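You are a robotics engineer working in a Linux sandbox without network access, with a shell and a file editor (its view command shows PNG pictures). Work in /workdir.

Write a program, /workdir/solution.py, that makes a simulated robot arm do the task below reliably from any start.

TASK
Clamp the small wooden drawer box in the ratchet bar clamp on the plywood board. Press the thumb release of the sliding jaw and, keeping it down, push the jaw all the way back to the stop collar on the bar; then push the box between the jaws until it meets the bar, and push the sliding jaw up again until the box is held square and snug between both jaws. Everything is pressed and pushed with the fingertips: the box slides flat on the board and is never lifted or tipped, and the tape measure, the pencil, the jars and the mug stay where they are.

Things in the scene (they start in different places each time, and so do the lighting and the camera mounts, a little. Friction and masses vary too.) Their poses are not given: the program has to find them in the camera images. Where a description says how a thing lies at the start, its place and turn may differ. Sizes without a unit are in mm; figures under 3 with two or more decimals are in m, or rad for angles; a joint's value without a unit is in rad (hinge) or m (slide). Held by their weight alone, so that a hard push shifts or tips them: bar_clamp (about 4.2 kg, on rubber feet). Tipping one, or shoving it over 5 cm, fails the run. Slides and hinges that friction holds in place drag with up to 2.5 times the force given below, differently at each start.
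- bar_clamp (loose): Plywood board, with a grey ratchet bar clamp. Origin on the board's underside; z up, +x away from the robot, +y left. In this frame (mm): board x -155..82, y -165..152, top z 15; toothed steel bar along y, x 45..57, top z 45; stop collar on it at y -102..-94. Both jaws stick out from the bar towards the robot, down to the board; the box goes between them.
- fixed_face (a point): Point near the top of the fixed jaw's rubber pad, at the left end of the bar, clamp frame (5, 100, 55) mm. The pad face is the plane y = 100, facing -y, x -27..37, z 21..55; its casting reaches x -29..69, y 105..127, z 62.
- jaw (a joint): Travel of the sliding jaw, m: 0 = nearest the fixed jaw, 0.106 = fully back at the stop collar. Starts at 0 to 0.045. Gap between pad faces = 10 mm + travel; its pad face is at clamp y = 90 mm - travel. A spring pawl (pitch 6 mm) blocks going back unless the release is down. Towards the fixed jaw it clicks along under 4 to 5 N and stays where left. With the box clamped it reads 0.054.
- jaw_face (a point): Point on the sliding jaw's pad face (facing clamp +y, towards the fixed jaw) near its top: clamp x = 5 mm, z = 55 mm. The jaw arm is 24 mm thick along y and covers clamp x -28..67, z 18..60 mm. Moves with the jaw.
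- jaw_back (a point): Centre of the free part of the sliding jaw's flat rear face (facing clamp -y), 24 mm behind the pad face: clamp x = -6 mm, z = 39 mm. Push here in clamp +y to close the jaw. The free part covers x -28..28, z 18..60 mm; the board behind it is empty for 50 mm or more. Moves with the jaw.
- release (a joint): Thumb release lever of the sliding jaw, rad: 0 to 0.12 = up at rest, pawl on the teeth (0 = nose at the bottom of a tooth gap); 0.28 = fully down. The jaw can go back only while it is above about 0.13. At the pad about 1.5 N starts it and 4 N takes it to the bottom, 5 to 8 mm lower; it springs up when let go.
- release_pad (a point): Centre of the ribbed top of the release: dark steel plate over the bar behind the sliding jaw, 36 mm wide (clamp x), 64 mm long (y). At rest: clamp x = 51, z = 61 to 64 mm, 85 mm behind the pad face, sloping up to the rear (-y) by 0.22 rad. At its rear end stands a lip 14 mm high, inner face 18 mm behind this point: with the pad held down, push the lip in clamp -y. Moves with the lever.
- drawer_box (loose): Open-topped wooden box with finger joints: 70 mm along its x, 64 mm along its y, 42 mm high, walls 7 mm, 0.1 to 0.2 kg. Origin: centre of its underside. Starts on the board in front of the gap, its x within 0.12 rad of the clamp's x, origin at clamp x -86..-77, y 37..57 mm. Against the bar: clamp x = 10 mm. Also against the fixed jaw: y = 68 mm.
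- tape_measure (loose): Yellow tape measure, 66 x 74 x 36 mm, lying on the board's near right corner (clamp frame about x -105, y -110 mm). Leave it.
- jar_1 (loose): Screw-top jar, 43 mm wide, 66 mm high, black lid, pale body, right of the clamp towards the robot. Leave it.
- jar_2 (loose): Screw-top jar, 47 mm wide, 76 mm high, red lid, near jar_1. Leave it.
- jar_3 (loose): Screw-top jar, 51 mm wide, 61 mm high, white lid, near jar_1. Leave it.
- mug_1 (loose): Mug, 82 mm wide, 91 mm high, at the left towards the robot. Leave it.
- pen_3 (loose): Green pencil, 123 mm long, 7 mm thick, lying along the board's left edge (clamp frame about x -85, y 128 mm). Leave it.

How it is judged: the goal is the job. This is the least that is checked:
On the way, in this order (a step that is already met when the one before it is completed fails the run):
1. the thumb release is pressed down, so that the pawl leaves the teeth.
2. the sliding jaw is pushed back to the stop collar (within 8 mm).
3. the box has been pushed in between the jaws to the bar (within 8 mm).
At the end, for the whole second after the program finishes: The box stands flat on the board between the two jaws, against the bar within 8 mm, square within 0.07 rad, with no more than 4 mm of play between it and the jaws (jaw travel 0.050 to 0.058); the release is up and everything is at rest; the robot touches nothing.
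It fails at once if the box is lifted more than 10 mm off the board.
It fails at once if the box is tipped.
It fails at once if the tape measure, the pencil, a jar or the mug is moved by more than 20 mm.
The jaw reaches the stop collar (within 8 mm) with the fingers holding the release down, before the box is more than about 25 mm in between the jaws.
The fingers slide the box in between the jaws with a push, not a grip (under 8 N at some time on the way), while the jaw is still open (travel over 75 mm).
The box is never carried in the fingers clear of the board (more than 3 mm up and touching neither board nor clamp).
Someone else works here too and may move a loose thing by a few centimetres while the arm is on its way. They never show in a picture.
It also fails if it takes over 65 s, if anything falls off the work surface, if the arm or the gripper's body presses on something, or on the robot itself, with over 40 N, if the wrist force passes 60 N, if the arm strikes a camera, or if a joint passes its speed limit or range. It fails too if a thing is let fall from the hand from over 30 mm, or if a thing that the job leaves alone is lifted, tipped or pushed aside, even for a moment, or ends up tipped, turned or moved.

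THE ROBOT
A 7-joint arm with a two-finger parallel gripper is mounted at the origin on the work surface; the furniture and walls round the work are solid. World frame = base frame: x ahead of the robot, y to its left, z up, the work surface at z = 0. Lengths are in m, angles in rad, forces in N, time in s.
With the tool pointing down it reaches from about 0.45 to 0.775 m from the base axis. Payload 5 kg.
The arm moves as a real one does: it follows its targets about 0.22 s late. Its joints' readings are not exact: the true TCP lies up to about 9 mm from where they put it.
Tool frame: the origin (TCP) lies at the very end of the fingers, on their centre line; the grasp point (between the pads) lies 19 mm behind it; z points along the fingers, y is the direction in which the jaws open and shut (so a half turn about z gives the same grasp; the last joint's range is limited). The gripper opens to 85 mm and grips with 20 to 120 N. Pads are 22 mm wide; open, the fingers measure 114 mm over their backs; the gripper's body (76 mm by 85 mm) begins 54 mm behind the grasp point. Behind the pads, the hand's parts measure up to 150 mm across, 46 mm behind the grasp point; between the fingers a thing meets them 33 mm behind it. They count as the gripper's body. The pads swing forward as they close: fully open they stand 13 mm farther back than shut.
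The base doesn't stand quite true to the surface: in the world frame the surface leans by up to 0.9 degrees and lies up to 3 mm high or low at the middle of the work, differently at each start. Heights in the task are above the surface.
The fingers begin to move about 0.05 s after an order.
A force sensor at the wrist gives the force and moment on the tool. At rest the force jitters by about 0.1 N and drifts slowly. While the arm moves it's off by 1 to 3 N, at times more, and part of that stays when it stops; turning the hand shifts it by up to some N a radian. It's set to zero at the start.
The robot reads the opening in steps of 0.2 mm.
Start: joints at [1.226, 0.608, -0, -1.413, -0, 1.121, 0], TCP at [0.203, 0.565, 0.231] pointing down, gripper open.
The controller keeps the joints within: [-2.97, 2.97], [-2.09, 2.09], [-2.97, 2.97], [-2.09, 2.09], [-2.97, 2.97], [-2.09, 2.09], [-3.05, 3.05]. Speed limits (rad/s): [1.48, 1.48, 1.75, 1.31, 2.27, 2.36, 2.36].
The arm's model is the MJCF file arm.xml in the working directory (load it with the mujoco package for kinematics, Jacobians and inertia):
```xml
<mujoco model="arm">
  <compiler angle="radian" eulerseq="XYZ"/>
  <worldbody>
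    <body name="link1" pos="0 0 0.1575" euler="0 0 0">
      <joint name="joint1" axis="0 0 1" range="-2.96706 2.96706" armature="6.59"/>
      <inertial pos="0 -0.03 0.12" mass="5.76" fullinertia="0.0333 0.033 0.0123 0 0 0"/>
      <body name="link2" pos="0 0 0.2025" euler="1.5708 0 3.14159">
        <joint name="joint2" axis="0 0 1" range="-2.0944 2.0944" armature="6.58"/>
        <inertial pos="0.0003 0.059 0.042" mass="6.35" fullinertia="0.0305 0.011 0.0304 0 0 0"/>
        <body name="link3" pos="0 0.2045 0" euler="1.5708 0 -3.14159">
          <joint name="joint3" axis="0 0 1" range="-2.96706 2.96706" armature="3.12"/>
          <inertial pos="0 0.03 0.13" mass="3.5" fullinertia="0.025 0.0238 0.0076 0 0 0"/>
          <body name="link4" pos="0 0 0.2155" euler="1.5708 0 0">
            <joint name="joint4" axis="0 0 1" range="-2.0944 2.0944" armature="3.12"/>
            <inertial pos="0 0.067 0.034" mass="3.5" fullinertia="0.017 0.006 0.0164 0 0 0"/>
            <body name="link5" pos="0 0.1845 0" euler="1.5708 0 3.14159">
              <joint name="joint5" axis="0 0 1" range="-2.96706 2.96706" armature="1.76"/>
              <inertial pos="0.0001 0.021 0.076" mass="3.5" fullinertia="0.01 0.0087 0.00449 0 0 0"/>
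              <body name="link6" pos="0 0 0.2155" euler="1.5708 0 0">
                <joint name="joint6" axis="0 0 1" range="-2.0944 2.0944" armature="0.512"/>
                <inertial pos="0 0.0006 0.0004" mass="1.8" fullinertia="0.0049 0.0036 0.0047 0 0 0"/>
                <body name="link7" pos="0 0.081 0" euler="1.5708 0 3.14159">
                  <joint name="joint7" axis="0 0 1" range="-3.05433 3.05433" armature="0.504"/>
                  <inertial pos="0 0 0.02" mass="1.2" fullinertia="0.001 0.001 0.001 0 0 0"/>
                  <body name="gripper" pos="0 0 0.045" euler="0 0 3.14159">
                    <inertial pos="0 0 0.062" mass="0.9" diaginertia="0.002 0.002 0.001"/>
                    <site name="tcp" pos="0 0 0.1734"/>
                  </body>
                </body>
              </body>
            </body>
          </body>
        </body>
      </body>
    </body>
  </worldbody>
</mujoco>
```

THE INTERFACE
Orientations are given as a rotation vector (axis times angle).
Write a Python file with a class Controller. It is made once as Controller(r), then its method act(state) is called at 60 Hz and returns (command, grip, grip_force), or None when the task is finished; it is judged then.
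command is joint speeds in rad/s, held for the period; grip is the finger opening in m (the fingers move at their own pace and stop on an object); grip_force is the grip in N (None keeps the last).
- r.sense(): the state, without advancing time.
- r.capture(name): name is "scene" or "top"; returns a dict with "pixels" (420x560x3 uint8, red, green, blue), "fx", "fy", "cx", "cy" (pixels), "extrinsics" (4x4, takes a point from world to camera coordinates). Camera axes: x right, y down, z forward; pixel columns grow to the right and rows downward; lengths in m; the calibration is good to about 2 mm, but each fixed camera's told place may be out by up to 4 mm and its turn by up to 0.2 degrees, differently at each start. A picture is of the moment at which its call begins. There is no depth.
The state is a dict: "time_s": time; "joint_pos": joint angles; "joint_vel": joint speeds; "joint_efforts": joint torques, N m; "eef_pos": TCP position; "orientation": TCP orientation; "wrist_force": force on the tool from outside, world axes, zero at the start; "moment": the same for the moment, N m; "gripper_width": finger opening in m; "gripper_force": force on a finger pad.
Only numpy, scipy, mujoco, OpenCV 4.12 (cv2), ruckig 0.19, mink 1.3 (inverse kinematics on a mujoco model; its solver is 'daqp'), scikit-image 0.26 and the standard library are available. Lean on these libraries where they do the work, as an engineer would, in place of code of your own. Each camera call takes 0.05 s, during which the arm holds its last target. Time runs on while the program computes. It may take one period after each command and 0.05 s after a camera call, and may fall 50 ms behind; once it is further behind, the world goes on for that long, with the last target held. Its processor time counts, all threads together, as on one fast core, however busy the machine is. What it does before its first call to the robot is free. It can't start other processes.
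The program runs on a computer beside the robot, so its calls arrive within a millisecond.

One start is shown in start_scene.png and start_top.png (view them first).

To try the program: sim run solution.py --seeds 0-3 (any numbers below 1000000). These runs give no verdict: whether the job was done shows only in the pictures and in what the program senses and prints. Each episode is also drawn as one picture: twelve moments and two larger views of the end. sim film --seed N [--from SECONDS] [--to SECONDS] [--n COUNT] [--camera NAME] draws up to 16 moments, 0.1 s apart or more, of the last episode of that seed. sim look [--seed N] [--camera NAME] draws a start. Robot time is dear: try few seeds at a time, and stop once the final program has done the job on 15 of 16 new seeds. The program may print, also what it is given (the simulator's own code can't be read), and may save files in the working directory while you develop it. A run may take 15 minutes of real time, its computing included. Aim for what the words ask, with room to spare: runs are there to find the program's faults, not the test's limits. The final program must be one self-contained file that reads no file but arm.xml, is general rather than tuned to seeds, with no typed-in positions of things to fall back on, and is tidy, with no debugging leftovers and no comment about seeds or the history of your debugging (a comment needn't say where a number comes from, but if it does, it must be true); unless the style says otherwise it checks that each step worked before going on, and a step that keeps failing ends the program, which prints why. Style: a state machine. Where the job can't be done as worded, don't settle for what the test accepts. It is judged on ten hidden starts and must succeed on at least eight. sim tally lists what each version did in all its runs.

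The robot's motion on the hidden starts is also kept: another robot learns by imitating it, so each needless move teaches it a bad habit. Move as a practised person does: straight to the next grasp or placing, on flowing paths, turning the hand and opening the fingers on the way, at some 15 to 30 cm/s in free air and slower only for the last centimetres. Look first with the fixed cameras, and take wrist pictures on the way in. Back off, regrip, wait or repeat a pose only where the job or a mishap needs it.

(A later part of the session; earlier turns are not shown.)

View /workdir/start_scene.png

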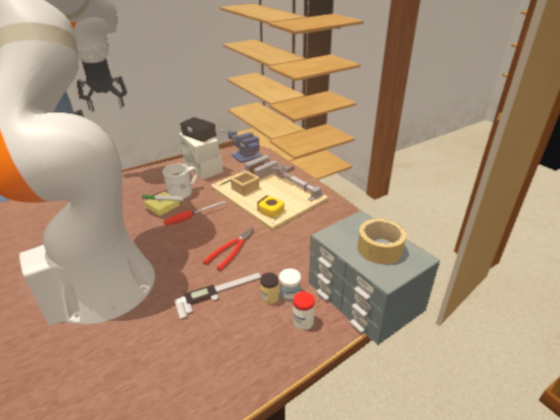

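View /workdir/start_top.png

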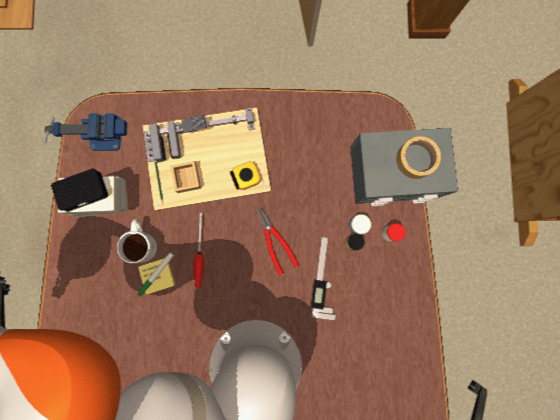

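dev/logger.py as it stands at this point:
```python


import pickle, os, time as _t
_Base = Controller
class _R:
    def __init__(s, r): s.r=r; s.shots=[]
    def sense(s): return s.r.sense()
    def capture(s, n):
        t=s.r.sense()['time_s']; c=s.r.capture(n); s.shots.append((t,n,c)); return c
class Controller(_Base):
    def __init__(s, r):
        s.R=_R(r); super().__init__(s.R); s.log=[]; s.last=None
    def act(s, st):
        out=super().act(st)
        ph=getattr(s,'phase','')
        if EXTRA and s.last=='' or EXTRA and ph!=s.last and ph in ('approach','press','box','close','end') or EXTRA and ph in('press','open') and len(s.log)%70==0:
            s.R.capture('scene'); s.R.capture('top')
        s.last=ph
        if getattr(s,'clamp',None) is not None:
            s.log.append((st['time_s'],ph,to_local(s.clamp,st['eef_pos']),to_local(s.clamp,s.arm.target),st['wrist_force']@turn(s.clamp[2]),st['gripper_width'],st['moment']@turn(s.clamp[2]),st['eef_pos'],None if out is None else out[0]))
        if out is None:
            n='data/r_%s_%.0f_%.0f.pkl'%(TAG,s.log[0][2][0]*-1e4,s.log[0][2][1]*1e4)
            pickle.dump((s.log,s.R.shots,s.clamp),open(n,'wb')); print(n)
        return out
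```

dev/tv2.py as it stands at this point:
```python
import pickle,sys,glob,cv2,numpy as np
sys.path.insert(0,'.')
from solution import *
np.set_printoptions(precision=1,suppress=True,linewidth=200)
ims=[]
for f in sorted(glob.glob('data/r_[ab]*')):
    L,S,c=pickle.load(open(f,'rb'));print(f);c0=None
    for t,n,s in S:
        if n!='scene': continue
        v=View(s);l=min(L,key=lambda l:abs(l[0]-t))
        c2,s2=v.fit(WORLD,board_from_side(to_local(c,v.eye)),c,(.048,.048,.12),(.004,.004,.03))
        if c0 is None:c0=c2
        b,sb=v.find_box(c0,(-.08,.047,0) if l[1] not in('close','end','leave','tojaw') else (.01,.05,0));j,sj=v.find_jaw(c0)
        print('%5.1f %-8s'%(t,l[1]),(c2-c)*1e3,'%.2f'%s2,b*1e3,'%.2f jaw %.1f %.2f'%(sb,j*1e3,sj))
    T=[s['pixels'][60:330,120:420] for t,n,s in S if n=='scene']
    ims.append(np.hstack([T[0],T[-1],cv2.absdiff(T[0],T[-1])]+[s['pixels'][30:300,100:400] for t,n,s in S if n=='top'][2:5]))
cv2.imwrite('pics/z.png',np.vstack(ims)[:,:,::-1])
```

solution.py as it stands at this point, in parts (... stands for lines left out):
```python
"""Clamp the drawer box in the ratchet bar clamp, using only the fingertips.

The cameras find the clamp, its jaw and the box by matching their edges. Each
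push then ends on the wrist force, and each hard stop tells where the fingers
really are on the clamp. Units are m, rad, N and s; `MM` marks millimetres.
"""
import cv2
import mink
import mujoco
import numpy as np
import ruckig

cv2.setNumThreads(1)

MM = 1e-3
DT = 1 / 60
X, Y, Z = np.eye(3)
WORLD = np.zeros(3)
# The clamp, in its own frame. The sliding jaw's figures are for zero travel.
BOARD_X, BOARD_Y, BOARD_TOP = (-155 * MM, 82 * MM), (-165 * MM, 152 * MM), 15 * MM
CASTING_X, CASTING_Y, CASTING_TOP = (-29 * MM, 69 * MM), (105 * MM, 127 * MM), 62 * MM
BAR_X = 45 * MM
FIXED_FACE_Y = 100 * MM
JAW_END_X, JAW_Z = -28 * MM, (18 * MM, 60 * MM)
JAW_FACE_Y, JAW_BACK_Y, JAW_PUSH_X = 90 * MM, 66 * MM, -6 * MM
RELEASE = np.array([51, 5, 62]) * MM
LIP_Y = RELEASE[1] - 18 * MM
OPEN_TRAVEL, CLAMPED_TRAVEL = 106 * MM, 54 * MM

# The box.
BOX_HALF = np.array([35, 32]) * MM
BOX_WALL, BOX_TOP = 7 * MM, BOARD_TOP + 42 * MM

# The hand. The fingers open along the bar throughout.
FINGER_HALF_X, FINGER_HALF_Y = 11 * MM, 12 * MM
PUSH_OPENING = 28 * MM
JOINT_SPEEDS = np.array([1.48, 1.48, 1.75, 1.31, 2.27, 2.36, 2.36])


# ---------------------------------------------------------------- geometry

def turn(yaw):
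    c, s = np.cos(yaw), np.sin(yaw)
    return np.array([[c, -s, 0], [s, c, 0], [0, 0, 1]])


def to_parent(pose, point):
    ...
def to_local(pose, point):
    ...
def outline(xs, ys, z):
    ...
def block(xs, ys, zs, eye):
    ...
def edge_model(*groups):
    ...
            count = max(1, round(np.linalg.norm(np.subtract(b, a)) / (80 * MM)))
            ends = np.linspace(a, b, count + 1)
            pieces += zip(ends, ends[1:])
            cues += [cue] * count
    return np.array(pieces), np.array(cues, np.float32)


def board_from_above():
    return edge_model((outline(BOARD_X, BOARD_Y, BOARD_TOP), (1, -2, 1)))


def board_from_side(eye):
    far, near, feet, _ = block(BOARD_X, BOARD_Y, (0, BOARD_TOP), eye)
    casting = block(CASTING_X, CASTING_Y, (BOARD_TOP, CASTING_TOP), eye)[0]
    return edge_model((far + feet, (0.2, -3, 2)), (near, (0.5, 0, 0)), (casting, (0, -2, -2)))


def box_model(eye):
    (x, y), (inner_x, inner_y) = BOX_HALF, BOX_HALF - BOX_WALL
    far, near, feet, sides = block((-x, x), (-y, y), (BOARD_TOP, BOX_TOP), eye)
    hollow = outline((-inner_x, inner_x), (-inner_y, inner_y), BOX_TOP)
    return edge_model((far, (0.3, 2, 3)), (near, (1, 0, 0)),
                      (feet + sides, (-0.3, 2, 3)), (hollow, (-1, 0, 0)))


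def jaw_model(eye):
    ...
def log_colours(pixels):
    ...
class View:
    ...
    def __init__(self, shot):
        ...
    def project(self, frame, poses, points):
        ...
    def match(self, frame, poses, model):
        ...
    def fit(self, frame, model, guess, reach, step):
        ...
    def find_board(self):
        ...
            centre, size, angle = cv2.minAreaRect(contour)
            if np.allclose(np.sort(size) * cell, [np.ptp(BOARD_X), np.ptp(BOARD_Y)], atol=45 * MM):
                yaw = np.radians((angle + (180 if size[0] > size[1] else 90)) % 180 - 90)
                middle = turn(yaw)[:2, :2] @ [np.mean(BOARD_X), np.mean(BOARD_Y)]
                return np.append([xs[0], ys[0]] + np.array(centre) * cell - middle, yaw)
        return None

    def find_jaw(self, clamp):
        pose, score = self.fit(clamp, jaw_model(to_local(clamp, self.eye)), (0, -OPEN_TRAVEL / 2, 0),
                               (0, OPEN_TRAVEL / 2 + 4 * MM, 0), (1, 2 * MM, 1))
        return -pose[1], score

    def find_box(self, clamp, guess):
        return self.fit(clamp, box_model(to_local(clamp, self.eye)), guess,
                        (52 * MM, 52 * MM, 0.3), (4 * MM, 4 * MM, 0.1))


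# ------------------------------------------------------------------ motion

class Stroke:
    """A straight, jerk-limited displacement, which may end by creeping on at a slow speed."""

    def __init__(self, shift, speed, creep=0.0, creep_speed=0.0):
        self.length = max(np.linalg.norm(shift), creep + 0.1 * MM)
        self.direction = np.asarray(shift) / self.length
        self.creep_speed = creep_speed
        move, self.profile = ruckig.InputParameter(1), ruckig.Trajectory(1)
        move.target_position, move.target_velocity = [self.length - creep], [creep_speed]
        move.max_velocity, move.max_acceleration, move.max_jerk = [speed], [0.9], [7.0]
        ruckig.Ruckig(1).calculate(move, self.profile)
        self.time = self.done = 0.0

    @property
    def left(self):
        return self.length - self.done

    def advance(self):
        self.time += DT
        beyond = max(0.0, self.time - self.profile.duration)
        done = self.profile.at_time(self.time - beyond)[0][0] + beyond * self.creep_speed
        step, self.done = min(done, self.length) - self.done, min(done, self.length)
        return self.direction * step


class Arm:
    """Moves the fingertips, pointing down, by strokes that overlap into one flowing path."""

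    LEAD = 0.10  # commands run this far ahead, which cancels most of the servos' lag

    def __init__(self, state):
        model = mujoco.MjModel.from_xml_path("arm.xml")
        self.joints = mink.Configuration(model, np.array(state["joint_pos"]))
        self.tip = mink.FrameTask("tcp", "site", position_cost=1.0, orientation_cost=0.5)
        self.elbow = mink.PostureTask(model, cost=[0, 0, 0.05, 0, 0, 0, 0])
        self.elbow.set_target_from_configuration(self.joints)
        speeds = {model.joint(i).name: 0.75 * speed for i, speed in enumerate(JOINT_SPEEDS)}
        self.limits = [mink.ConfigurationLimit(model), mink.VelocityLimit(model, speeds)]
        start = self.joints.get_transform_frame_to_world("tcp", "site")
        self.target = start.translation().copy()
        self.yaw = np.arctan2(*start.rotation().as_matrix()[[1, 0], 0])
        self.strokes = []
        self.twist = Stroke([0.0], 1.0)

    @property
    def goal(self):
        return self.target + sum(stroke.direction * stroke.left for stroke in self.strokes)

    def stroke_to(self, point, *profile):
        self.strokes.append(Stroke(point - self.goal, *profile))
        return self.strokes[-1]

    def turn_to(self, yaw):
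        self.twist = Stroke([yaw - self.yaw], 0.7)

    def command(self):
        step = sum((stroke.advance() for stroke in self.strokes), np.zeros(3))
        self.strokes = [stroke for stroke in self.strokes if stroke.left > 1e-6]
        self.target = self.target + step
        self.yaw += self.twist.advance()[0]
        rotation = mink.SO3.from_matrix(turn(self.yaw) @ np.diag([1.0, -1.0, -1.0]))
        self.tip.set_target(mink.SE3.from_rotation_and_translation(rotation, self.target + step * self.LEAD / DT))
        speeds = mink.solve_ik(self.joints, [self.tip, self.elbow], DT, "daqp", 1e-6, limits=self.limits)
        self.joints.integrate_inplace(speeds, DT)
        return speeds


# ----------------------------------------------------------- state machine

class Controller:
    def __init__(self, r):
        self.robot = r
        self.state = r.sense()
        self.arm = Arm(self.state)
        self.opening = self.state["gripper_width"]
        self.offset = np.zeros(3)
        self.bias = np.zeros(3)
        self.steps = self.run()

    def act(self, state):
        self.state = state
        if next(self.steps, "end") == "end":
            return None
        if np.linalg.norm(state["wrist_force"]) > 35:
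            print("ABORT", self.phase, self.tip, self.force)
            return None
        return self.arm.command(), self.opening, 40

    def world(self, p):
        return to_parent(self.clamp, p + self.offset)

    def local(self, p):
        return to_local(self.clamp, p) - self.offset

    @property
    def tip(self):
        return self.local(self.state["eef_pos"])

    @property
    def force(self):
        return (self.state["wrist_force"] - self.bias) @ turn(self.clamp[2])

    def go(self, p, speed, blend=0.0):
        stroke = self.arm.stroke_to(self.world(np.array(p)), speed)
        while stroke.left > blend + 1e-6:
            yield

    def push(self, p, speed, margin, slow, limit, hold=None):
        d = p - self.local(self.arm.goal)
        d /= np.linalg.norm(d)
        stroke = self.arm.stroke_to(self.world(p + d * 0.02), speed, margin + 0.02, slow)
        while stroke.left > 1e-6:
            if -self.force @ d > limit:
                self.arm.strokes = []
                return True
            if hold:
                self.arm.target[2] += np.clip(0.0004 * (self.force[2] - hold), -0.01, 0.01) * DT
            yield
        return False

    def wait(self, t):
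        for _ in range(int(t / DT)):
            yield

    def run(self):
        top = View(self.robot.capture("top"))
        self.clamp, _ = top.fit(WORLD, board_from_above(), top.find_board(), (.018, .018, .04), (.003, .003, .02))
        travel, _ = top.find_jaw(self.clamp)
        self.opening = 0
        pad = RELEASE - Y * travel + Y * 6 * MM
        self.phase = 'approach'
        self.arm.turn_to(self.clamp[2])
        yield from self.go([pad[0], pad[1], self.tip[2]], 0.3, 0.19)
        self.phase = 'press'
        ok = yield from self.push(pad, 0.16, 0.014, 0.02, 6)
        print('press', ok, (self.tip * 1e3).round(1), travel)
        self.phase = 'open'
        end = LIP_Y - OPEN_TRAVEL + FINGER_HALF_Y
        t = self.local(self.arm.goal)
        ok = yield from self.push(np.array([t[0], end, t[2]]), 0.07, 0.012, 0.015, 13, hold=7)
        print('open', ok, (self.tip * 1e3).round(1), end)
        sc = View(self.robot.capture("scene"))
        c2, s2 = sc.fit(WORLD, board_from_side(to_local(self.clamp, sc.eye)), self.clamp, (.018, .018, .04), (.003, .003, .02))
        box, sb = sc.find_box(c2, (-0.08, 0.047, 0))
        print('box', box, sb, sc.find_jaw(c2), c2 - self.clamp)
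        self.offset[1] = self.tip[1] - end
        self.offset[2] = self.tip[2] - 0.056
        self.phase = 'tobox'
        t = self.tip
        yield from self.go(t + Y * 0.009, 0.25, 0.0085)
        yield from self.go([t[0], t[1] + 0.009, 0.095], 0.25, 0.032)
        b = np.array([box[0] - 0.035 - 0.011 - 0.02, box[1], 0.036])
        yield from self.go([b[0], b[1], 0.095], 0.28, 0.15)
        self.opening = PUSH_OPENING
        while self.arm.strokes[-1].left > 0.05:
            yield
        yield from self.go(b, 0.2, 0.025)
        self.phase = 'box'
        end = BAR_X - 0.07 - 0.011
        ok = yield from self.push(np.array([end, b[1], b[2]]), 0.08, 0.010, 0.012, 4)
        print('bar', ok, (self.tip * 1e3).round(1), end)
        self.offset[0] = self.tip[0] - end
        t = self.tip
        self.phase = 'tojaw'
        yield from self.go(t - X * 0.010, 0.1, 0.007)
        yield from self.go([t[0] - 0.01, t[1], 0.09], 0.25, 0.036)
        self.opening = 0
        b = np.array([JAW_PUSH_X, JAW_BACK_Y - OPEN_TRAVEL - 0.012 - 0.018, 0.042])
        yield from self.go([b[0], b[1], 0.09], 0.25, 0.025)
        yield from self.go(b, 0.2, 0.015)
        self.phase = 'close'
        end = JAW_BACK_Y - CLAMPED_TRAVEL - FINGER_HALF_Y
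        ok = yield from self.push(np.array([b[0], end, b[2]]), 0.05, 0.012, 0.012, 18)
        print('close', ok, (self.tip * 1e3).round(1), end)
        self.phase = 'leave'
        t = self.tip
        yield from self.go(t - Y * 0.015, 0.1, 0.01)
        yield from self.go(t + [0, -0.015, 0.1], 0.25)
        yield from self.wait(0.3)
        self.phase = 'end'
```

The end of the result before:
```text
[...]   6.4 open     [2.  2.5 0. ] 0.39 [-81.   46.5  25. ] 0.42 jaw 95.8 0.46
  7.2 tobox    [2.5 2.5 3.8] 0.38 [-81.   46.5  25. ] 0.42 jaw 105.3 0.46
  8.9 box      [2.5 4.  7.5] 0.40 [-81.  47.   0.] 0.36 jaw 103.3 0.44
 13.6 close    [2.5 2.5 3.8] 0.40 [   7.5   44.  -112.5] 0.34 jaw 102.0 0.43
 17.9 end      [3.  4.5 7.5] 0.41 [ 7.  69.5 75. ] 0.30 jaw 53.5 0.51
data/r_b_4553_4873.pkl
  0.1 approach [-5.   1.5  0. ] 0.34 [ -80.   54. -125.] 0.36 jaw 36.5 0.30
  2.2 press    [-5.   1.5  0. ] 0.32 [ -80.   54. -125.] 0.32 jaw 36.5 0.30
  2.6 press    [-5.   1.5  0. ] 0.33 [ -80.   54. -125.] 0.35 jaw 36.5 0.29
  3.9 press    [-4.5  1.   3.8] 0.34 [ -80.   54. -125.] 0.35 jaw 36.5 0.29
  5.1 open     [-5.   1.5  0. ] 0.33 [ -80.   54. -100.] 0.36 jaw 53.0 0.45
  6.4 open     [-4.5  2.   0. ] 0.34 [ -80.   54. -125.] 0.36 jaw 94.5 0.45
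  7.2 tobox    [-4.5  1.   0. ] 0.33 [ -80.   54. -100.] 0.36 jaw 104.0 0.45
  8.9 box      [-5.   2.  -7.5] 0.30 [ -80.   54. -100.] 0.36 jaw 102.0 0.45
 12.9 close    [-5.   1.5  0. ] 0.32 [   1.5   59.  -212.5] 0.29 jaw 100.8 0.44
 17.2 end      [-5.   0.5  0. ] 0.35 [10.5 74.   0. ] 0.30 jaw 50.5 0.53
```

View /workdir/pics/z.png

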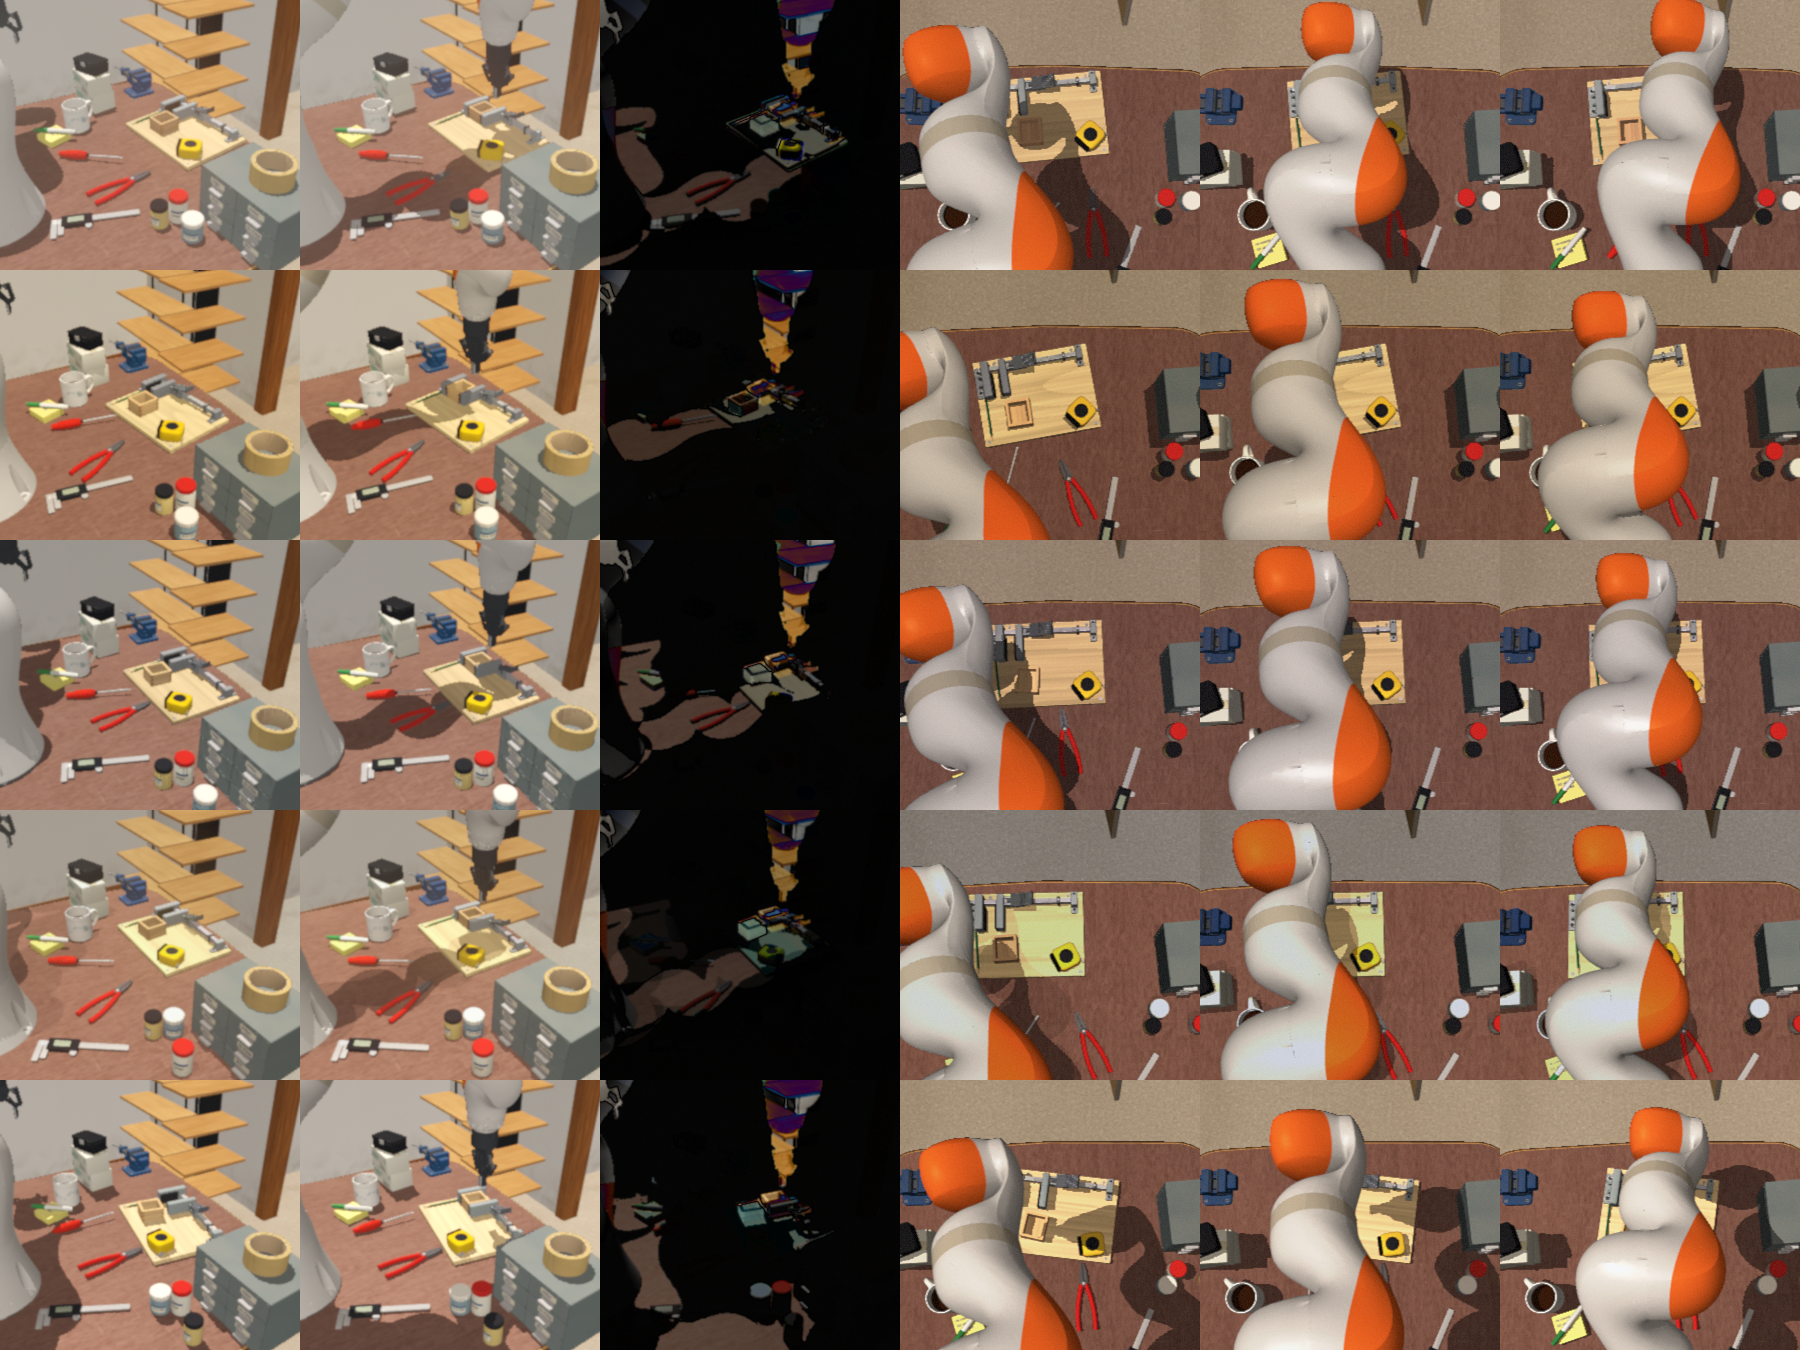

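```bash
cd /workdir; python3 - <<'E'
s=open('solution.py').read()

a=s.index("RELEASE = np"); b=s.index("# ---------------------------------------------------------------- geometry")
s=s[:a]+'''RELEASE_PAD = np.array([51, 5, 62]) * MM
PRESSED_PAD_Z = 56 * MM
LIP_Y = RELEASE_PAD[1] - 18 * MM
OPEN_TRAVEL, CLAMPED_TRAVEL = 106 * MM, 54 * MM

# The box.
BOX_HALF = np.array([35, 32]) * MM
BOX_WALL, BOX_TOP = 7 * MM, BOARD_TOP + 42 * MM
BOX_CLAMPED = np.array([BAR_X, FIXED_FACE_Y]) - BOX_HALF
GAP_MIDDLE = (FIXED_FACE_Y + JAW_FACE_Y - OPEN_TRAVEL) / 2
LANE = (27 * MM, 64 * MM)  # between these y the box clears both open jaws

# The hand. Its fingers open along the bar throughout.
FINGER_HALF_X, FINGER_HALF_Y = 11 * MM, 10 * MM  # of the shut fingertips
PUSH_OPENING = 28 * MM  # two contacts this far apart square the box as they push it
GRIP_FORCE = 40.0
BOX_PUSH_Z, JAW_PUSH_Z = 37 * MM, 43 * MM  # so high that only the fingertips touch
HOP_Z, CLEAR_Z = 88 * MM, 140 * MM
JOINT_SPEEDS = np.array([1.48, 1.48, 1.75, 1.31, 2.27, 2.36, 2.36])

# Speeds and forces.
FREE_SPEED, VERTICAL_SPEED = 0.28, 0.17
TOUCH_FORCE, HOLD_FORCE, BUMP_FORCE = 2.5, 7.0, 15.0
HOLD_GAIN = 0.5 * MM  # speed of the height correction per newton of error

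PLACE_ERROR = 18 * MM  # the most that cameras and joint readings are out together
MIN_MATCH = 0.12
MAX_TRIES = 3


'''+s[b:]

a=s.index("    def find_jaw"); b=s.index("# ------------------------------------------------------------------ motion")
s=s[:a]+'''    def find_clamp(self, guess):
        return self.fit(WORLD, board_model(to_local(guess, self.eye)), guess,
                        (50 * MM, 50 * MM, 0.12), (5 * MM, 5 * MM, 0.04))

    def find_jaw(self, clamp):
        """The jaw's travel and the score."""
        pose, score = self.fit(clamp, jaw_model(to_local(clamp, self.eye)), (0, -OPEN_TRAVEL / 2, 0),
                               (0, OPEN_TRAVEL / 2 + 4 * MM, 0), (1, 2 * MM, 1))
        return -pose[1], score

    def find_box(self, clamp):
        """The box's pose in the clamp frame, anywhere from the board's edge to the bar, and the score."""
        guess = ((BOARD_X[0] + BAR_X) / 2, GAP_MIDDLE, 0)
        return self.fit(clamp, box_model(to_local(clamp, self.eye)), guess,
                        (72 * MM, 52 * MM, 0.3), (4 * MM, 4 * MM, 0.1))


class Scene:
    """Where the clamp, its jaw and the box are.

    The top camera places the clamp best, but the working arm hides it, so later
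    looks use the scene camera. That keeps its own pose of the clamp, by which
    its calibration error drops out.
    """

    def __init__(self, robot):
        self.robot = robot
        top, side = View(robot.capture("top")), View(robot.capture("scene"))
        rough = top.find_board()
        if rough is None:
            raise StepFailed("the board is not in the top picture")
        self.clamp, _ = top.fit(WORLD, board_model(to_local(rough, top.eye)), rough,
                                (18 * MM, 18 * MM, 0.04), (3 * MM, 3 * MM, 0.02))
        self.side_clamp, _ = side.find_clamp(self.clamp)
        self.travel = self.sure("jaw", *top.find_jaw(self.clamp))
        self.box = self.sure("box", *side.find_box(self.side_clamp))

    @staticmethod
    def sure(name, value, score):
        if score < MIN_MATCH:
            raise StepFailed(f"the {name} cannot be made out")
        return value

    @staticmethod
    def differs(new, old):
        return np.linalg.norm((new - old)[:2]) > 6 * MM

    def look(self):
        """Follow the clamp if it was moved, and return the view for `see_parts`."""
        view = View(self.robot.capture("scene"))
        seen = self.sure("clamp", *view.find_clamp(self.side_clamp))
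        if self.differs(seen, self.side_clamp):
            self.clamp = self.clamp + seen - self.side_clamp
            self.side_clamp = seen
        return view

    def look_at_all(self):
        view = self.look()
        self.travel = self.sure("jaw", *view.find_jaw(self.side_clamp))
        seen = self.sure("box", *view.find_box(self.side_clamp))
        if self.differs(seen, self.box):
            self.box = seen

    @property
    def jaw_open(self):
        return self.travel > OPEN_TRAVEL - 8 * MM


'''+s[b:]
s=s.replace('''"""Follow the clamp if it was moved, and return the view for `see_parts`."""''','''"""Take a picture and follow the clamp if it was moved."""''')

a=s.index("def board_from_above"); b=s.index("def box_model")
s=s[:a]+'''def board_model(eye):
    far, near, feet, _ = block(BOARD_X, BOARD_Y, (0, BOARD_TOP), eye)
    if eye[2] > np.linalg.norm(eye[:2]):  # from above, the board's sides are too thin to see
        return edge_model((far + near, (1, -2, 1)))
    casting = block(CASTING_X, CASTING_Y, (BOARD_TOP, CASTING_TOP), eye)[0]
    return edge_model((far + feet, (0.2, -3, 2)), (near, (0.5, 0, 0)), (casting, (0, -2, -2)))


'''+s[b:]
s=s.replace("# ---------------------------------------------------------------- geometry",'''class StepFailed(Exception):
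    """A step did not have the effect it should have."""


# ---------------------------------------------------------------- geometry''')

a=s.index("# ------------------------------------------------------------------ motion")
s=s[:a]+'''# ------------------------------------------------------------------ motion

class Stroke:
    """A straight, jerk-limited displacement. Its last `creep` goes at `creep_speed`."""

    def __init__(self, shift, speed, creep=0.0, creep_speed=0.0):
        self.length = max(np.linalg.norm(shift), 1e-9)
        self.direction = np.asarray(shift) / self.length
        self.creep_speed = creep_speed
        move, self.profile = ruckig.InputParameter(1), ruckig.Trajectory(1)
        move.target_position, move.target_velocity = [max(self.length - creep, 2 * MM)], [creep_speed]
        move.max_velocity, move.max_acceleration, move.max_jerk = [speed], [0.9], [7.0]
        ruckig.Ruckig(1).calculate(move, self.profile)
        self.time = self.done = 0.0

    @property
    def left(self):
        return self.length - self.done

    @property
    def creeping(self):
        return self.time > self.profile.duration

    def advance(self):
        """The displacement of the next period."""
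        self.time += DT
        beyond = max(0.0, self.time - self.profile.duration)
        done = self.profile.at_time(self.time - beyond)[0][0] + beyond * self.creep_speed
        before, self.done = self.done, self.length if done > self.length - 1e-6 else done
        return self.direction * (self.done - before)


class Arm:
    """Moves the fingertips, pointing down, by strokes that overlap into one flowing path."""

    LEAD = 0.10  # commands run this far ahead, which cancels much of the servos' lag

    def __init__(self, state):
        model = mujoco.MjModel.from_xml_path("arm.xml")
        self.joints = mink.Configuration(model, np.array(state["joint_pos"]))
        self.tip = mink.FrameTask("tcp", "site", position_cost=1.0, orientation_cost=0.5)
        self.elbow = mink.PostureTask(model, cost=[0, 0, 0.05, 0, 0, 0, 0])
        self.elbow.set_target_from_configuration(self.joints)
        speeds = {model.joint(i).name: 0.75 * speed for i, speed in enumerate(JOINT_SPEEDS)}
        self.limits = [mink.ConfigurationLimit(model), mink.VelocityLimit(model, speeds)]
        start = self.joints.get_transform_frame_to_world("tcp", "site")
        self.target = start.translation().copy()
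        self.yaw = np.arctan2(*start.rotation().as_matrix()[[1, 0], 0])
        self.heading = np.zeros(3)
        self.strokes = []
        self.turn_to(self.yaw)

    @property
    def goal(self):
        """Where the strokes under way will end."""
        return self.target + sum(stroke.direction * stroke.left for stroke in self.strokes)

    def stroke(self, shift, *profile):
        self.strokes.append(Stroke(shift, *profile))
        return self.strokes[-1]

    def turn_to(self, yaw):
        self.twist = Stroke([yaw - self.yaw], 0.7)

    def halt(self, position):
        """Drop all strokes, and with them the target's lead over the measured `position`."""
        self.strokes = []
        self.target = self.target - self.heading * ((self.target - position) @ self.heading)

    def command(self):
        step = sum((stroke.advance() for stroke in self.strokes), np.zeros(3))
        self.strokes = [stroke for stroke in self.strokes if stroke.left > 0]
        self.target = self.target + step
        if step.any():
            self.heading = step / np.linalg.norm(step)
        self.yaw += self.twist.advance()[0]
        rotation = mink.SO3.from_matrix(turn(self.yaw) @ np.diag([1.0, -1.0, -1.0]))
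        ahead = self.target + step * self.LEAD / DT
        self.tip.set_target(mink.SE3.from_rotation_and_translation(rotation, ahead))
        speeds = mink.solve_ik(self.joints, [self.tip, self.elbow], DT, "daqp", 1e-6, limits=self.limits)
        self.joints.integrate_inplace(speeds, DT)
        return speeds


# ----------------------------------------------------------- state machine

class Controller:
    """Each state is a generator that yields once a period and returns the next state.

    reach_release -> press_release -> open_jaw -> [centre_box] -> reach_box ->
    push_box -> reach_jaw -> close_jaw -> leave

    A state that raises StepFailed leads to back_off, which looks and resumes.
    Points are those of the true fingertips in the clamp frame.
    """

    def __init__(self, r):
        self.robot = r
        self.sensed = r.sense()
        self.arm = Arm(self.sensed)
        self.scene = None
        self.opening = 0.0
        self.misreading = np.zeros(3)  # read minus true fingertip place, learnt at hard stops
        self.failures = Counter()
        self.state = self.reach_release
        self.periods = self.run()

    def act(self, state):
        self.sensed = state
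        for _ in self.periods:
            return self.arm.command(), self.opening, GRIP_FORCE
        return None

    def run(self):
        try:
            self.scene = self.first_look()
        except StepFailed as reason:
            print(f"Giving up: {reason}.")
            return
        while self.state:
            try:
                self.state = yield from self.state()
            except StepFailed as reason:
                name = self.state.__name__
                self.failures[name] += 1
                self.arm.halt(self.sensed["eef_pos"])
                if self.failures[name] == MAX_TRIES:
                    print(f"Giving up: {name} failed {MAX_TRIES} times, last because {reason}.")
                    yield from self.withdraw()
                    return
                print(f"{name}: {reason}; trying again.")
                self.state = self.back_off
        print("The box is clamped.")

    def first_look(self):
        for _ in range(MAX_TRIES - 1):
            with suppress(StepFailed):
                return Scene(self.robot)
        return Scene(self.robot)

    # Sensing and moving in the clamp frame.

    def local(self, point):
        return to_local(self.scene.clamp, point) - self.misreading

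    @property
    def tip(self):
        return self.local(self.sensed["eef_pos"])

    @property
    def goal(self):
        return self.local(self.arm.goal)

    @property
    def force(self):
        return self.sensed["wrist_force"] @ turn(self.scene.clamp[2])

    def shift(self, shift, *profile):
        """Start a stroke on top of those under way."""
        return self.arm.stroke(turn(self.scene.clamp[2]) @ shift, *profile)

    def across_to(self, x, y, speed=FREE_SPEED):
        return self.shift(([x, y, 0] - self.goal) * [1, 1, 0], speed)

    def height_to(self, z, speed=VERTICAL_SPEED):
        return self.shift(Z * (z - self.goal[2]), speed)

    def follow(self, stroke, left=0.0):
        """Move through free air until only `left` of the stroke remains."""
        while stroke.left > left:
            if -self.sensed["wrist_force"] @ self.arm.heading > BUMP_FORCE:
                raise StepFailed("the hand bumped into something")
            yield

    def push_to_stop(self, stop, axis, profile, jam_force, stop_force, hold_down=False):
        """Push along `axis` until a hard stop expected at `stop`; return how far beyond it lay.

        `profile` is the speed, how far before the stop to slow down, and the slow speed.
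        The stop shows as `stop_force` on top of the drag felt on the way.
        """
        speed, margin, creep_speed = profile
        way = stop - self.goal
        way *= 1 + PLACE_ERROR / np.linalg.norm(way)
        stroke = self.shift(way, speed, margin + PLACE_ERROR, creep_speed)
        drags = [0.0]
        while stroke.left > 0:
            resistance = -self.force @ axis
            if not stroke.creeping:
                drags.append(resistance)
            elif resistance > np.percentile(drags, 85) + stop_force:
                break
            if resistance > jam_force:
                break
            if hold_down:
                self.arm.target[2] += HOLD_GAIN * (self.force[2] - HOLD_FORCE) * DT
            yield
        else:
            raise StepFailed("the push met no stop")
        self.arm.halt(self.sensed["eef_pos"])
        beyond = (self.tip - stop) @ axis
        if beyond < -PLACE_ERROR:
            raise StepFailed(f"the push jammed {-beyond / MM:.0f} mm short")
        return beyond

    def withdraw(self):
        """Come away from whatever the fingers were pushing, and rise clear."""
        away = self.arm.stroke(-self.arm.heading * 12 * MM, VERTICAL_SPEED)
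        while away.left > 8 * MM:
            yield
        self.height_to(max(CLEAR_Z, self.goal[2]), FREE_SPEED)
        while self.arm.strokes:
            yield
        for _ in range(10):  # the arm is still catching up
            yield

    # The states.

    def reach_release(self):
        """Swing over the release and come down until the fingertips touch its pad."""
        def landing():
            # A retry lands farther from the lip, in case the fingers came down on it.
            retries = self.failures["press_release"] + self.failures["open_jaw"]
            return RELEASE_PAD + Y * ((3 + 6 * retries) * MM - self.scene.travel)

        self.opening = 0.0
        self.arm.turn_to(self.scene.clamp[2])
        drop = self.goal[2] - RELEASE_PAD[2]
        yield from self.follow(self.across_to(*landing()[:2]), left=drop)
        margin = 14 * MM
        descent = self.shift(-Z * (drop + PLACE_ERROR), VERTICAL_SPEED, margin + PLACE_ERROR, 0.02)
        yield from self.follow(descent, left=PLACE_ERROR + 65 * MM)
        self.scene.look()
        self.across_to(*landing()[:2])
        yield from self.follow(descent, left=PLACE_ERROR + margin - 2 * MM)
        while self.force[2] < TOUCH_FORCE:
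            if descent.left == 0:
                raise StepFailed("the fingers missed the release")
            yield
        return self.press_release

    def press_release(self):
        """Press down and back, the way the pad swings, until the lever bottoms."""
        self.arm.strokes = []
        stroke = self.shift(np.array([0, -10, -14]) * MM, 0.02)
        while self.force[2] < HOLD_FORCE:
            if stroke.left == 0:
                raise StepFailed("the release did not bottom")
            yield
        self.arm.halt(self.sensed["eef_pos"])
        return self.open_jaw

    def open_jaw(self):
        """Keep the release down and push its lip until the jaw meets the collar."""
        x, _, z = self.goal
        collar = np.array([x, LIP_Y - OPEN_TRAVEL + FINGER_HALF_Y, z])
        beyond = yield from self.push_to_stop(collar, -Y, (0.08, 11 * MM, 0.018), 14.0, 4.0, hold_down=True)
        yield
        self.scene.look_at_all()
        if not self.scene.jaw_open:
            raise StepFailed(f"the jaw only opened to {self.scene.travel / MM:.0f} mm")
        self.misreading += [0, -beyond, self.tip[2] - PRESSED_PAD_Z]
        self.shift(Y * 14 * MM, VERTICAL_SPEED)  # the lip swings forward as the release comes up
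        yield from self.follow(self.height_to(HOP_Z), left=HOP_Z - PRESSED_PAD_Z - 6 * MM)
        return self.box_step()

    def box_rear(self):
        """The middle of the box's wall that faces the robot."""
        return to_parent(self.scene.box, [-BOX_HALF[0], 0, BOX_PUSH_Z])

    def box_step(self):
        return self.reach_box if LANE[0] < self.box_rear()[1] < LANE[1] else self.centre_box

    def centre_box(self):
        """Slide a box that is out of line with the gap sideways, by its wall from inside."""
        x, y, _ = self.scene.box
        self.opening = 0.0
        yield from self.follow(self.across_to(x, y), left=15 * MM)
        yield from self.follow(self.height_to(JAW_PUSH_Z), left=5 * MM)
        play = np.sign(GAP_MIDDLE - y) * (BOX_HALF[1] - BOX_WALL - FINGER_HALF_Y)
        yield from self.follow(self.across_to(x, GAP_MIDDLE + play, 0.06))
        self.across_to(x, GAP_MIDDLE)
        yield from self.follow(self.height_to(HOP_Z))
        self.scene.look_at_all()
        if self.box_step() != self.reach_box:
            raise StepFailed("the box is still out of line")
        return self.reach_box

    def reach_box(self):
        """Hop over the box and come down behind it, the fingers a little apart."""
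        def behind():
            return self.box_rear()[:2] - [FINGER_HALF_X + PLACE_ERROR + 4 * MM, 0]

        hop = self.across_to(*behind())
        yield from self.follow(hop, left=0.7 * hop.length)
        self.opening = PUSH_OPENING
        yield from self.follow(hop, left=45 * MM)
        planned = self.arm.goal
        self.scene.look_at_all()
        if self.box_step() != self.reach_box:
            return self.centre_box
        hop = self.across_to(*behind())
        yield from self.follow(hop, left=8 * MM)
        yield from self.follow(self.height_to(BOX_PUSH_Z), left=22 * MM)
        return self.push_box

    def push_box(self):
        """Slide the box between the jaws, towards the middle of the gap, until it meets the bar."""
        y = np.clip(self.goal[1], GAP_MIDDLE - 4 * MM, GAP_MIDDLE + 10 * MM)
        bar = np.array([BAR_X - 2 * BOX_HALF[0] - FINGER_HALF_X, y, BOX_PUSH_Z])
        beyond = yield from self.push_to_stop(bar, X, (0.09, 9 * MM, 0.014), 7.0, 2.5)
        self.misreading[0] += beyond
        return self.reach_jaw

    def reach_jaw(self):
        """Hop over the sliding jaw and come down behind it, the fingers shut."""
        self.shift(-X * 8 * MM, VERTICAL_SPEED)
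        yield from self.follow(self.arm.strokes[-1], left=6 * MM)
        yield from self.follow(self.height_to(HOP_Z, FREE_SPEED), left=36 * MM)
        self.opening = 0.0
        behind = JAW_BACK_Y - OPEN_TRAVEL - FINGER_HALF_Y - 14 * MM
        yield from self.follow(self.across_to(JAW_PUSH_X, behind), left=22 * MM)
        yield from self.follow(self.height_to(JAW_PUSH_Z), left=10 * MM)
        return self.close_jaw

    def close_jaw(self):
        """Click the jaw along until it has the box against the fixed jaw."""
        snug = np.array([JAW_PUSH_X, JAW_BACK_Y - CLAMPED_TRAVEL - FINGER_HALF_Y, JAW_PUSH_Z])
        beyond = yield from self.push_to_stop(snug, Y, (0.06, 5 * MM, 0.012), 22.0, 5.0)
        if abs(beyond) > 3.5 * MM:
            raise StepFailed(f"the jaw stopped at {(CLAMPED_TRAVEL - beyond) / MM:.0f} mm")
        return self.leave

    def leave(self):
        """Rise clear and look at the result."""
        yield from self.withdraw()
        self.scene.look_at_all()
        errors = np.append(self.scene.box[:2] - BOX_CLAMPED, self.scene.travel - CLAMPED_TRAVEL)
        if np.abs(errors).max() > 9 * MM:
            raise StepFailed("the box is not where it should be between the jaws")
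        return None

    def back_off(self):
        """After a mishap, rise clear, look afresh and take the job up where it stands."""
        yield from self.withdraw()
        self.scene.look_at_all()
        if not self.scene.jaw_open:
            return self.reach_release
        self.height_to(HOP_Z)
        return self.box_step()
'''
s=s.replace("        planned = self.arm.goal\n","").replace('''        self.shift(-X * 8 * MM, VERTICAL_SPEED)
        yield from self.follow(self.arm.strokes[-1], left=6 * MM)''','''        yield from self.follow(self.shift(-X * 8 * MM, VERTICAL_SPEED), left=6 * MM)''')
s=s.replace('"""\nimport cv2','"""\nfrom collections import Counter\nfrom contextlib import suppress\n\nimport cv2')
open('solution.py','w').write(s)
E
cat > dev/logger.py <<'E'


import pickle, os, time as _t
np.set_printoptions(precision=1,suppress=True,linewidth=200)
_Base = Controller
class _R:
    def __init__(s, r): s.r=r; s.shots=[]
    def sense(s): return s.r.sense()
    def capture(s, n):
        t=s.r.sense()['time_s']; c=s.r.capture(n); s.shots.append((t,n,c)); return c
class Controller(_Base):
    def __init__(s, r):
        s.R=_R(r); super().__init__(s.R); s.log=[]; s.last=None; s.epi=None; s.c0=None
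    def push_to_stop(s,*a,**k):
        b=yield from super().push_to_stop(*a,**k)
        print('  %s beyond %.1f z %.1f'%(s.state.__name__,b*1e3,s.tip[2]*1e3)); return b
    def epilogue(s):
        print('  done at %.1f; seen box'%s.sensed['time_s'],s.scene.box*1e3,'jaw %.1f'%(s.scene.travel*1e3),'clamp followed',(s.scene.clamp-s.c0)*1e3)
        if EXTRA:
            s.height_to(0.26,0.3); st=s.arm.stroke(np.array([0.5,-0.42,0])-s.arm.goal*[1,1,0],0.45)
            while st.left>0.0: yield
            v=View(s.R.capture('top'))
            c,_=v.fit(WORLD,board_model(to_local(s.c0,v.eye)),s.c0,(.05,.05,.12),(.003,.003,.02))
            print('  TOP: board moved',(c-s.c0)*1e3,'box',v.find_box(c)[0]*1e3,'jaw %.1f'%(v.find_jaw(c)[0]*1e3))
    def act(s, st):
        if s.epi is not None:
            s.sensed=st
            for _ in s.epi: return s.arm.command(),0.0,40
            pickle.dump((s.log,s.R.shots,s.c0),open(s.name,'wb')); print(s.name); return None
        out=super().act(st)
        if s.scene is None: return out
        if s.c0 is None: s.c0=s.scene.clamp.copy(); print('  clamp',s.c0*1e3,'box',s.scene.box*1e3,'jaw %.1f'%(s.scene.travel*1e3)); s.b=s.scene.box
        if s.scene.box is not s.b and s.state: print('  box now',s.scene.box*1e3,'at %.1f'%st['time_s']); s.b=s.scene.box
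        ph=s.state.__name__ if s.state else 'end'; c=s.c0
        s.log.append((st['time_s'],ph,to_local(c,st['eef_pos']),to_local(c,s.arm.target),st['wrist_force']@turn(c[2]),st['gripper_width'],st['moment']@turn(c[2]),st['eef_pos'],None if out is None else out[0],s.misreading.copy()))
        if out is None:
            s.name='data/r_%s_%.0f_%.0f.pkl'%(TAG,c[0]*1e3,c[1]*1e3); s.epi=s.epilogue(); return s.act(st)
        return out
E
cat > dev/tv3.py <<'E'
import pickle,sys,glob,time,numpy as np
sys.path.insert(0,'.')
from solution import *
np.set_printoptions(precision=1,suppress=True,linewidth=200)
class R:
    def capture(s,n): return s.d[n]
r=R()
for f in sorted(glob.glob('data/g*')):
    d=pickle.load(open(f,'rb'));r.d={n:d[n][0] for n in('top','scene')};t=time.time();s=Scene(r);t1=time.time();s.look_at_all()
    print(s.clamp*1e3,(s.side_clamp-s.clamp)*1e3,s.box*1e3,'%.3f %.3f'%(t1-t,time.time()-t1))
for f in sorted(glob.glob('data/r_[ab]*')):
    L,S,c=pickle.load(open(f,'rb'));print(f);r.d={n:[x[2] for x in S if x[1]==n][0] for n in('top','scene')};sc=Scene(r)
    for t,n,s in S:
        if n!='scene': continue
        r.d['scene']=s;v=sc.look();b,sb=v.find_box(sc.side_clamp);print(' %.1f'%t,(sc.clamp-c)*1e3,b*1e3,'%.2f'%sb,end=';')
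    print()
E
python3 dev/tv3.py
```

```text
[ 580.7   15.2 -148.9] [-5.   1.3  0. ] [ -80.    54.5 -125. ] 0.073 0.043
[589.2  77.6 160.1] [  6.9  -6.9 -10. ] [-84.   47.5 -25. ] 0.055 0.042
[607.8  56.7  32. ] [-0.6  3.1 10. ] [ -86.5   43.5 -112.5] 0.054 0.042
[642.9  69.2 106.8] [  3.1   6.3 -10. ] [-77.5  45.5  12.5] 0.055 0.042
[633.   95.7  -7.5] [3.1 4.4 5. ] [-80.5  46.5  25. ] 0.056 0.044
[554.9 -21.8 -82.3] [3.1 0.6 0. ] [ -86.5   44.  -112.5] 0.053 0.040
[630.1 -12.3 -44.1] [ 3.8  6.2 -5. ] [-77.   50.5 -75. ] 0.051 0.040
[ 638.   -69.2 -179.9] [ -1.9   2.5 -10. ] [-78.5  37.5  87.5] 0.052 0.041
[577.4  79.5 108.8] [-0.6 -4.4  5. ] [-84.   38.5 -87.5] 0.053 0.040
[ 632.5   32.1 -133.3] [5.6 6.9 5. ] [-82.5  46.5  50. ] 0.050 0.039
[637.8  58.4  99. ] [-4.4  5.  -5. ] [-80.   55.   87.5] 0.051 0.041
[570.2  74.8 -13.1] [ 5.6  0.  -5. ] [-81.5  54.  112.5] 0.051 0.039
data/r_a_3848_5396.pkl
 0.1 [0. 0. 0.] [-78.  45.   0.] 0.37; 2.2 [0. 0. 0.] [-77.5  46.5   0. ] 0.20; 4.8 [0. 0. 0.] [-77.5  45.   12.5] 0.37; 8.8 [0. 0. 0.] [-78.   44.5   0. ] 0.35; 8.8 [0. 0. 0.] [-78.   44.5   0. ] 0.35; 10.6 [  3.1 -15.  -40. ] [-78.  47. -25.] 0.33; 14.2 [  3.1 -15.  -40. ] [-54.   20.5 425. ] 0.11; 15.8 [  0.6  -5.  -45. ] [ 9.  42.  12.5] 0.30; 17.8 [  0.6  -5.  -45. ] [  9.   69.5 -62.5] 0.22; 19.2 [  0.6  -5.  -45. ] [  8.5  72.  -12.5] 0.24;
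data/r_b_3038_5425.pkl
 0.1 [0. 0. 0.] [-84.   47.5 -25. ] 0.40; 1.9 [0. 0. 0.] [-84.   47.5 -25. ] 0.40; 2.6 [0. 0. 0.] [-84.   47.  -37.5] 0.34; 3.9 [0. 0. 0.] [-85.   46.  -87.5] 0.25; 5.1 [0. 0. 0.] [-83.   48.5 -75. ] 0.26; 6.4 [0. 0. 0.] [-83.5  48.  -25. ] 0.28; 7.7 [0. 0. 0.] [-83.5  48.  -25. ] 0.29; 7.8 [0. 0. 0.] [-83.5  48.  -25. ] 0.29; 9.4 [0. 0. 0.] [-83.  46. -75.] 0.35; 14.1 [0. 0. 0.] [  5.5  48.5 -62.5] 0.29; 18.4 [0. 0. 0.] [  6.   71.5 -37.5] 0.27;
data/r_b_3886_5207.pkl
 0.1 [0. 0. 0.] [ -86.5   43.5 -100. ] 0.38; 2.0 [0. 0. 0.] [ -86.5   43.5 -112.5] 0.31; 2.6 [0. 0. 0.] [ -85.   46. -150.] 0.23; 3.9 [0. 0. 0.] [ -86.5   44.  -150. ] 0.26; 5.1 [0. 0. 0.] [ -86.    45.  -162.5] 0.33; 6.4 [0. 0. 0.] [ -86.5   43.5 -125. ] 0.37; 7.2 [0. 0. 0.] [ -86.5   43.5 -112.5] 0.37; 8.9 [0. 0. 0.] [ -83.5   45.  -275. ] 0.25; 13.2 [0. 0. 0.] [ 8.5 48.  25. ] 0.37; 17.6 [0. 0. 0.] [  9.   69.5 -87.5] 0.32;
data/r_b_4337_4657.pkl
 0.1 [0. 0. 0.] [-80.5  46.5  25. ] 0.43; 2.0 [0. 0. 0.] [-80.5  47.   75. ] 0.37; 2.6 [0. 0. 0.] [-81.   46.   37.5] 0.34; 3.9 [0. 0. 0.] [-80.5  46.5  12.5] 0.42; 5.1 [0. 0. 0.] [-80.5  46.5  12.5] 0.42; 6.4 [0. 0. 0.] [-80.5  46.5  12.5] 0.42; 7.2 [0. 0. 0.] [-80.5  46.5  12.5] 0.42; 8.9 [0. 0. 0.] [-80.5  47.   12.5] 0.36; 13.6 [0. 0. 0.] [   8.    43.5 -100. ] 0.34; 17.9 [0. 0. 0.] [ 7.5 69.  75. ] 0.30;
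data/r_b_4553_4873.pkl
 0.1 [0. 0. 0.] [ -80.    54.5 -125. ] 0.36; 2.2 [0. 0. 0.] [ -80.    54.5 -125. ] 0.32; 2.6 [0. 0. 0.] [ -80.    54.5 -125. ] 0.35; 3.9 [0. 0. 0.] [ -80.    54.5 -125. ] 0.35; 5.1 [0. 0. 0.] [ -80.    54.5 -125. ] 0.36; 6.4 [0. 0. 0.] [ -80.    54.5 -125. ] 0.36; 7.2 [0. 0. 0.] [ -80.    54.5 -125. ] 0.36; 8.9 [0. 0. 0.] [-80.   54.5 -87.5] 0.36; 12.9 [0. 0. 0.] [   1.5   59.5 -212.5] 0.29; 17.2 [0. 0. 0.] [10.5 74.   0. ] 0.30;
```

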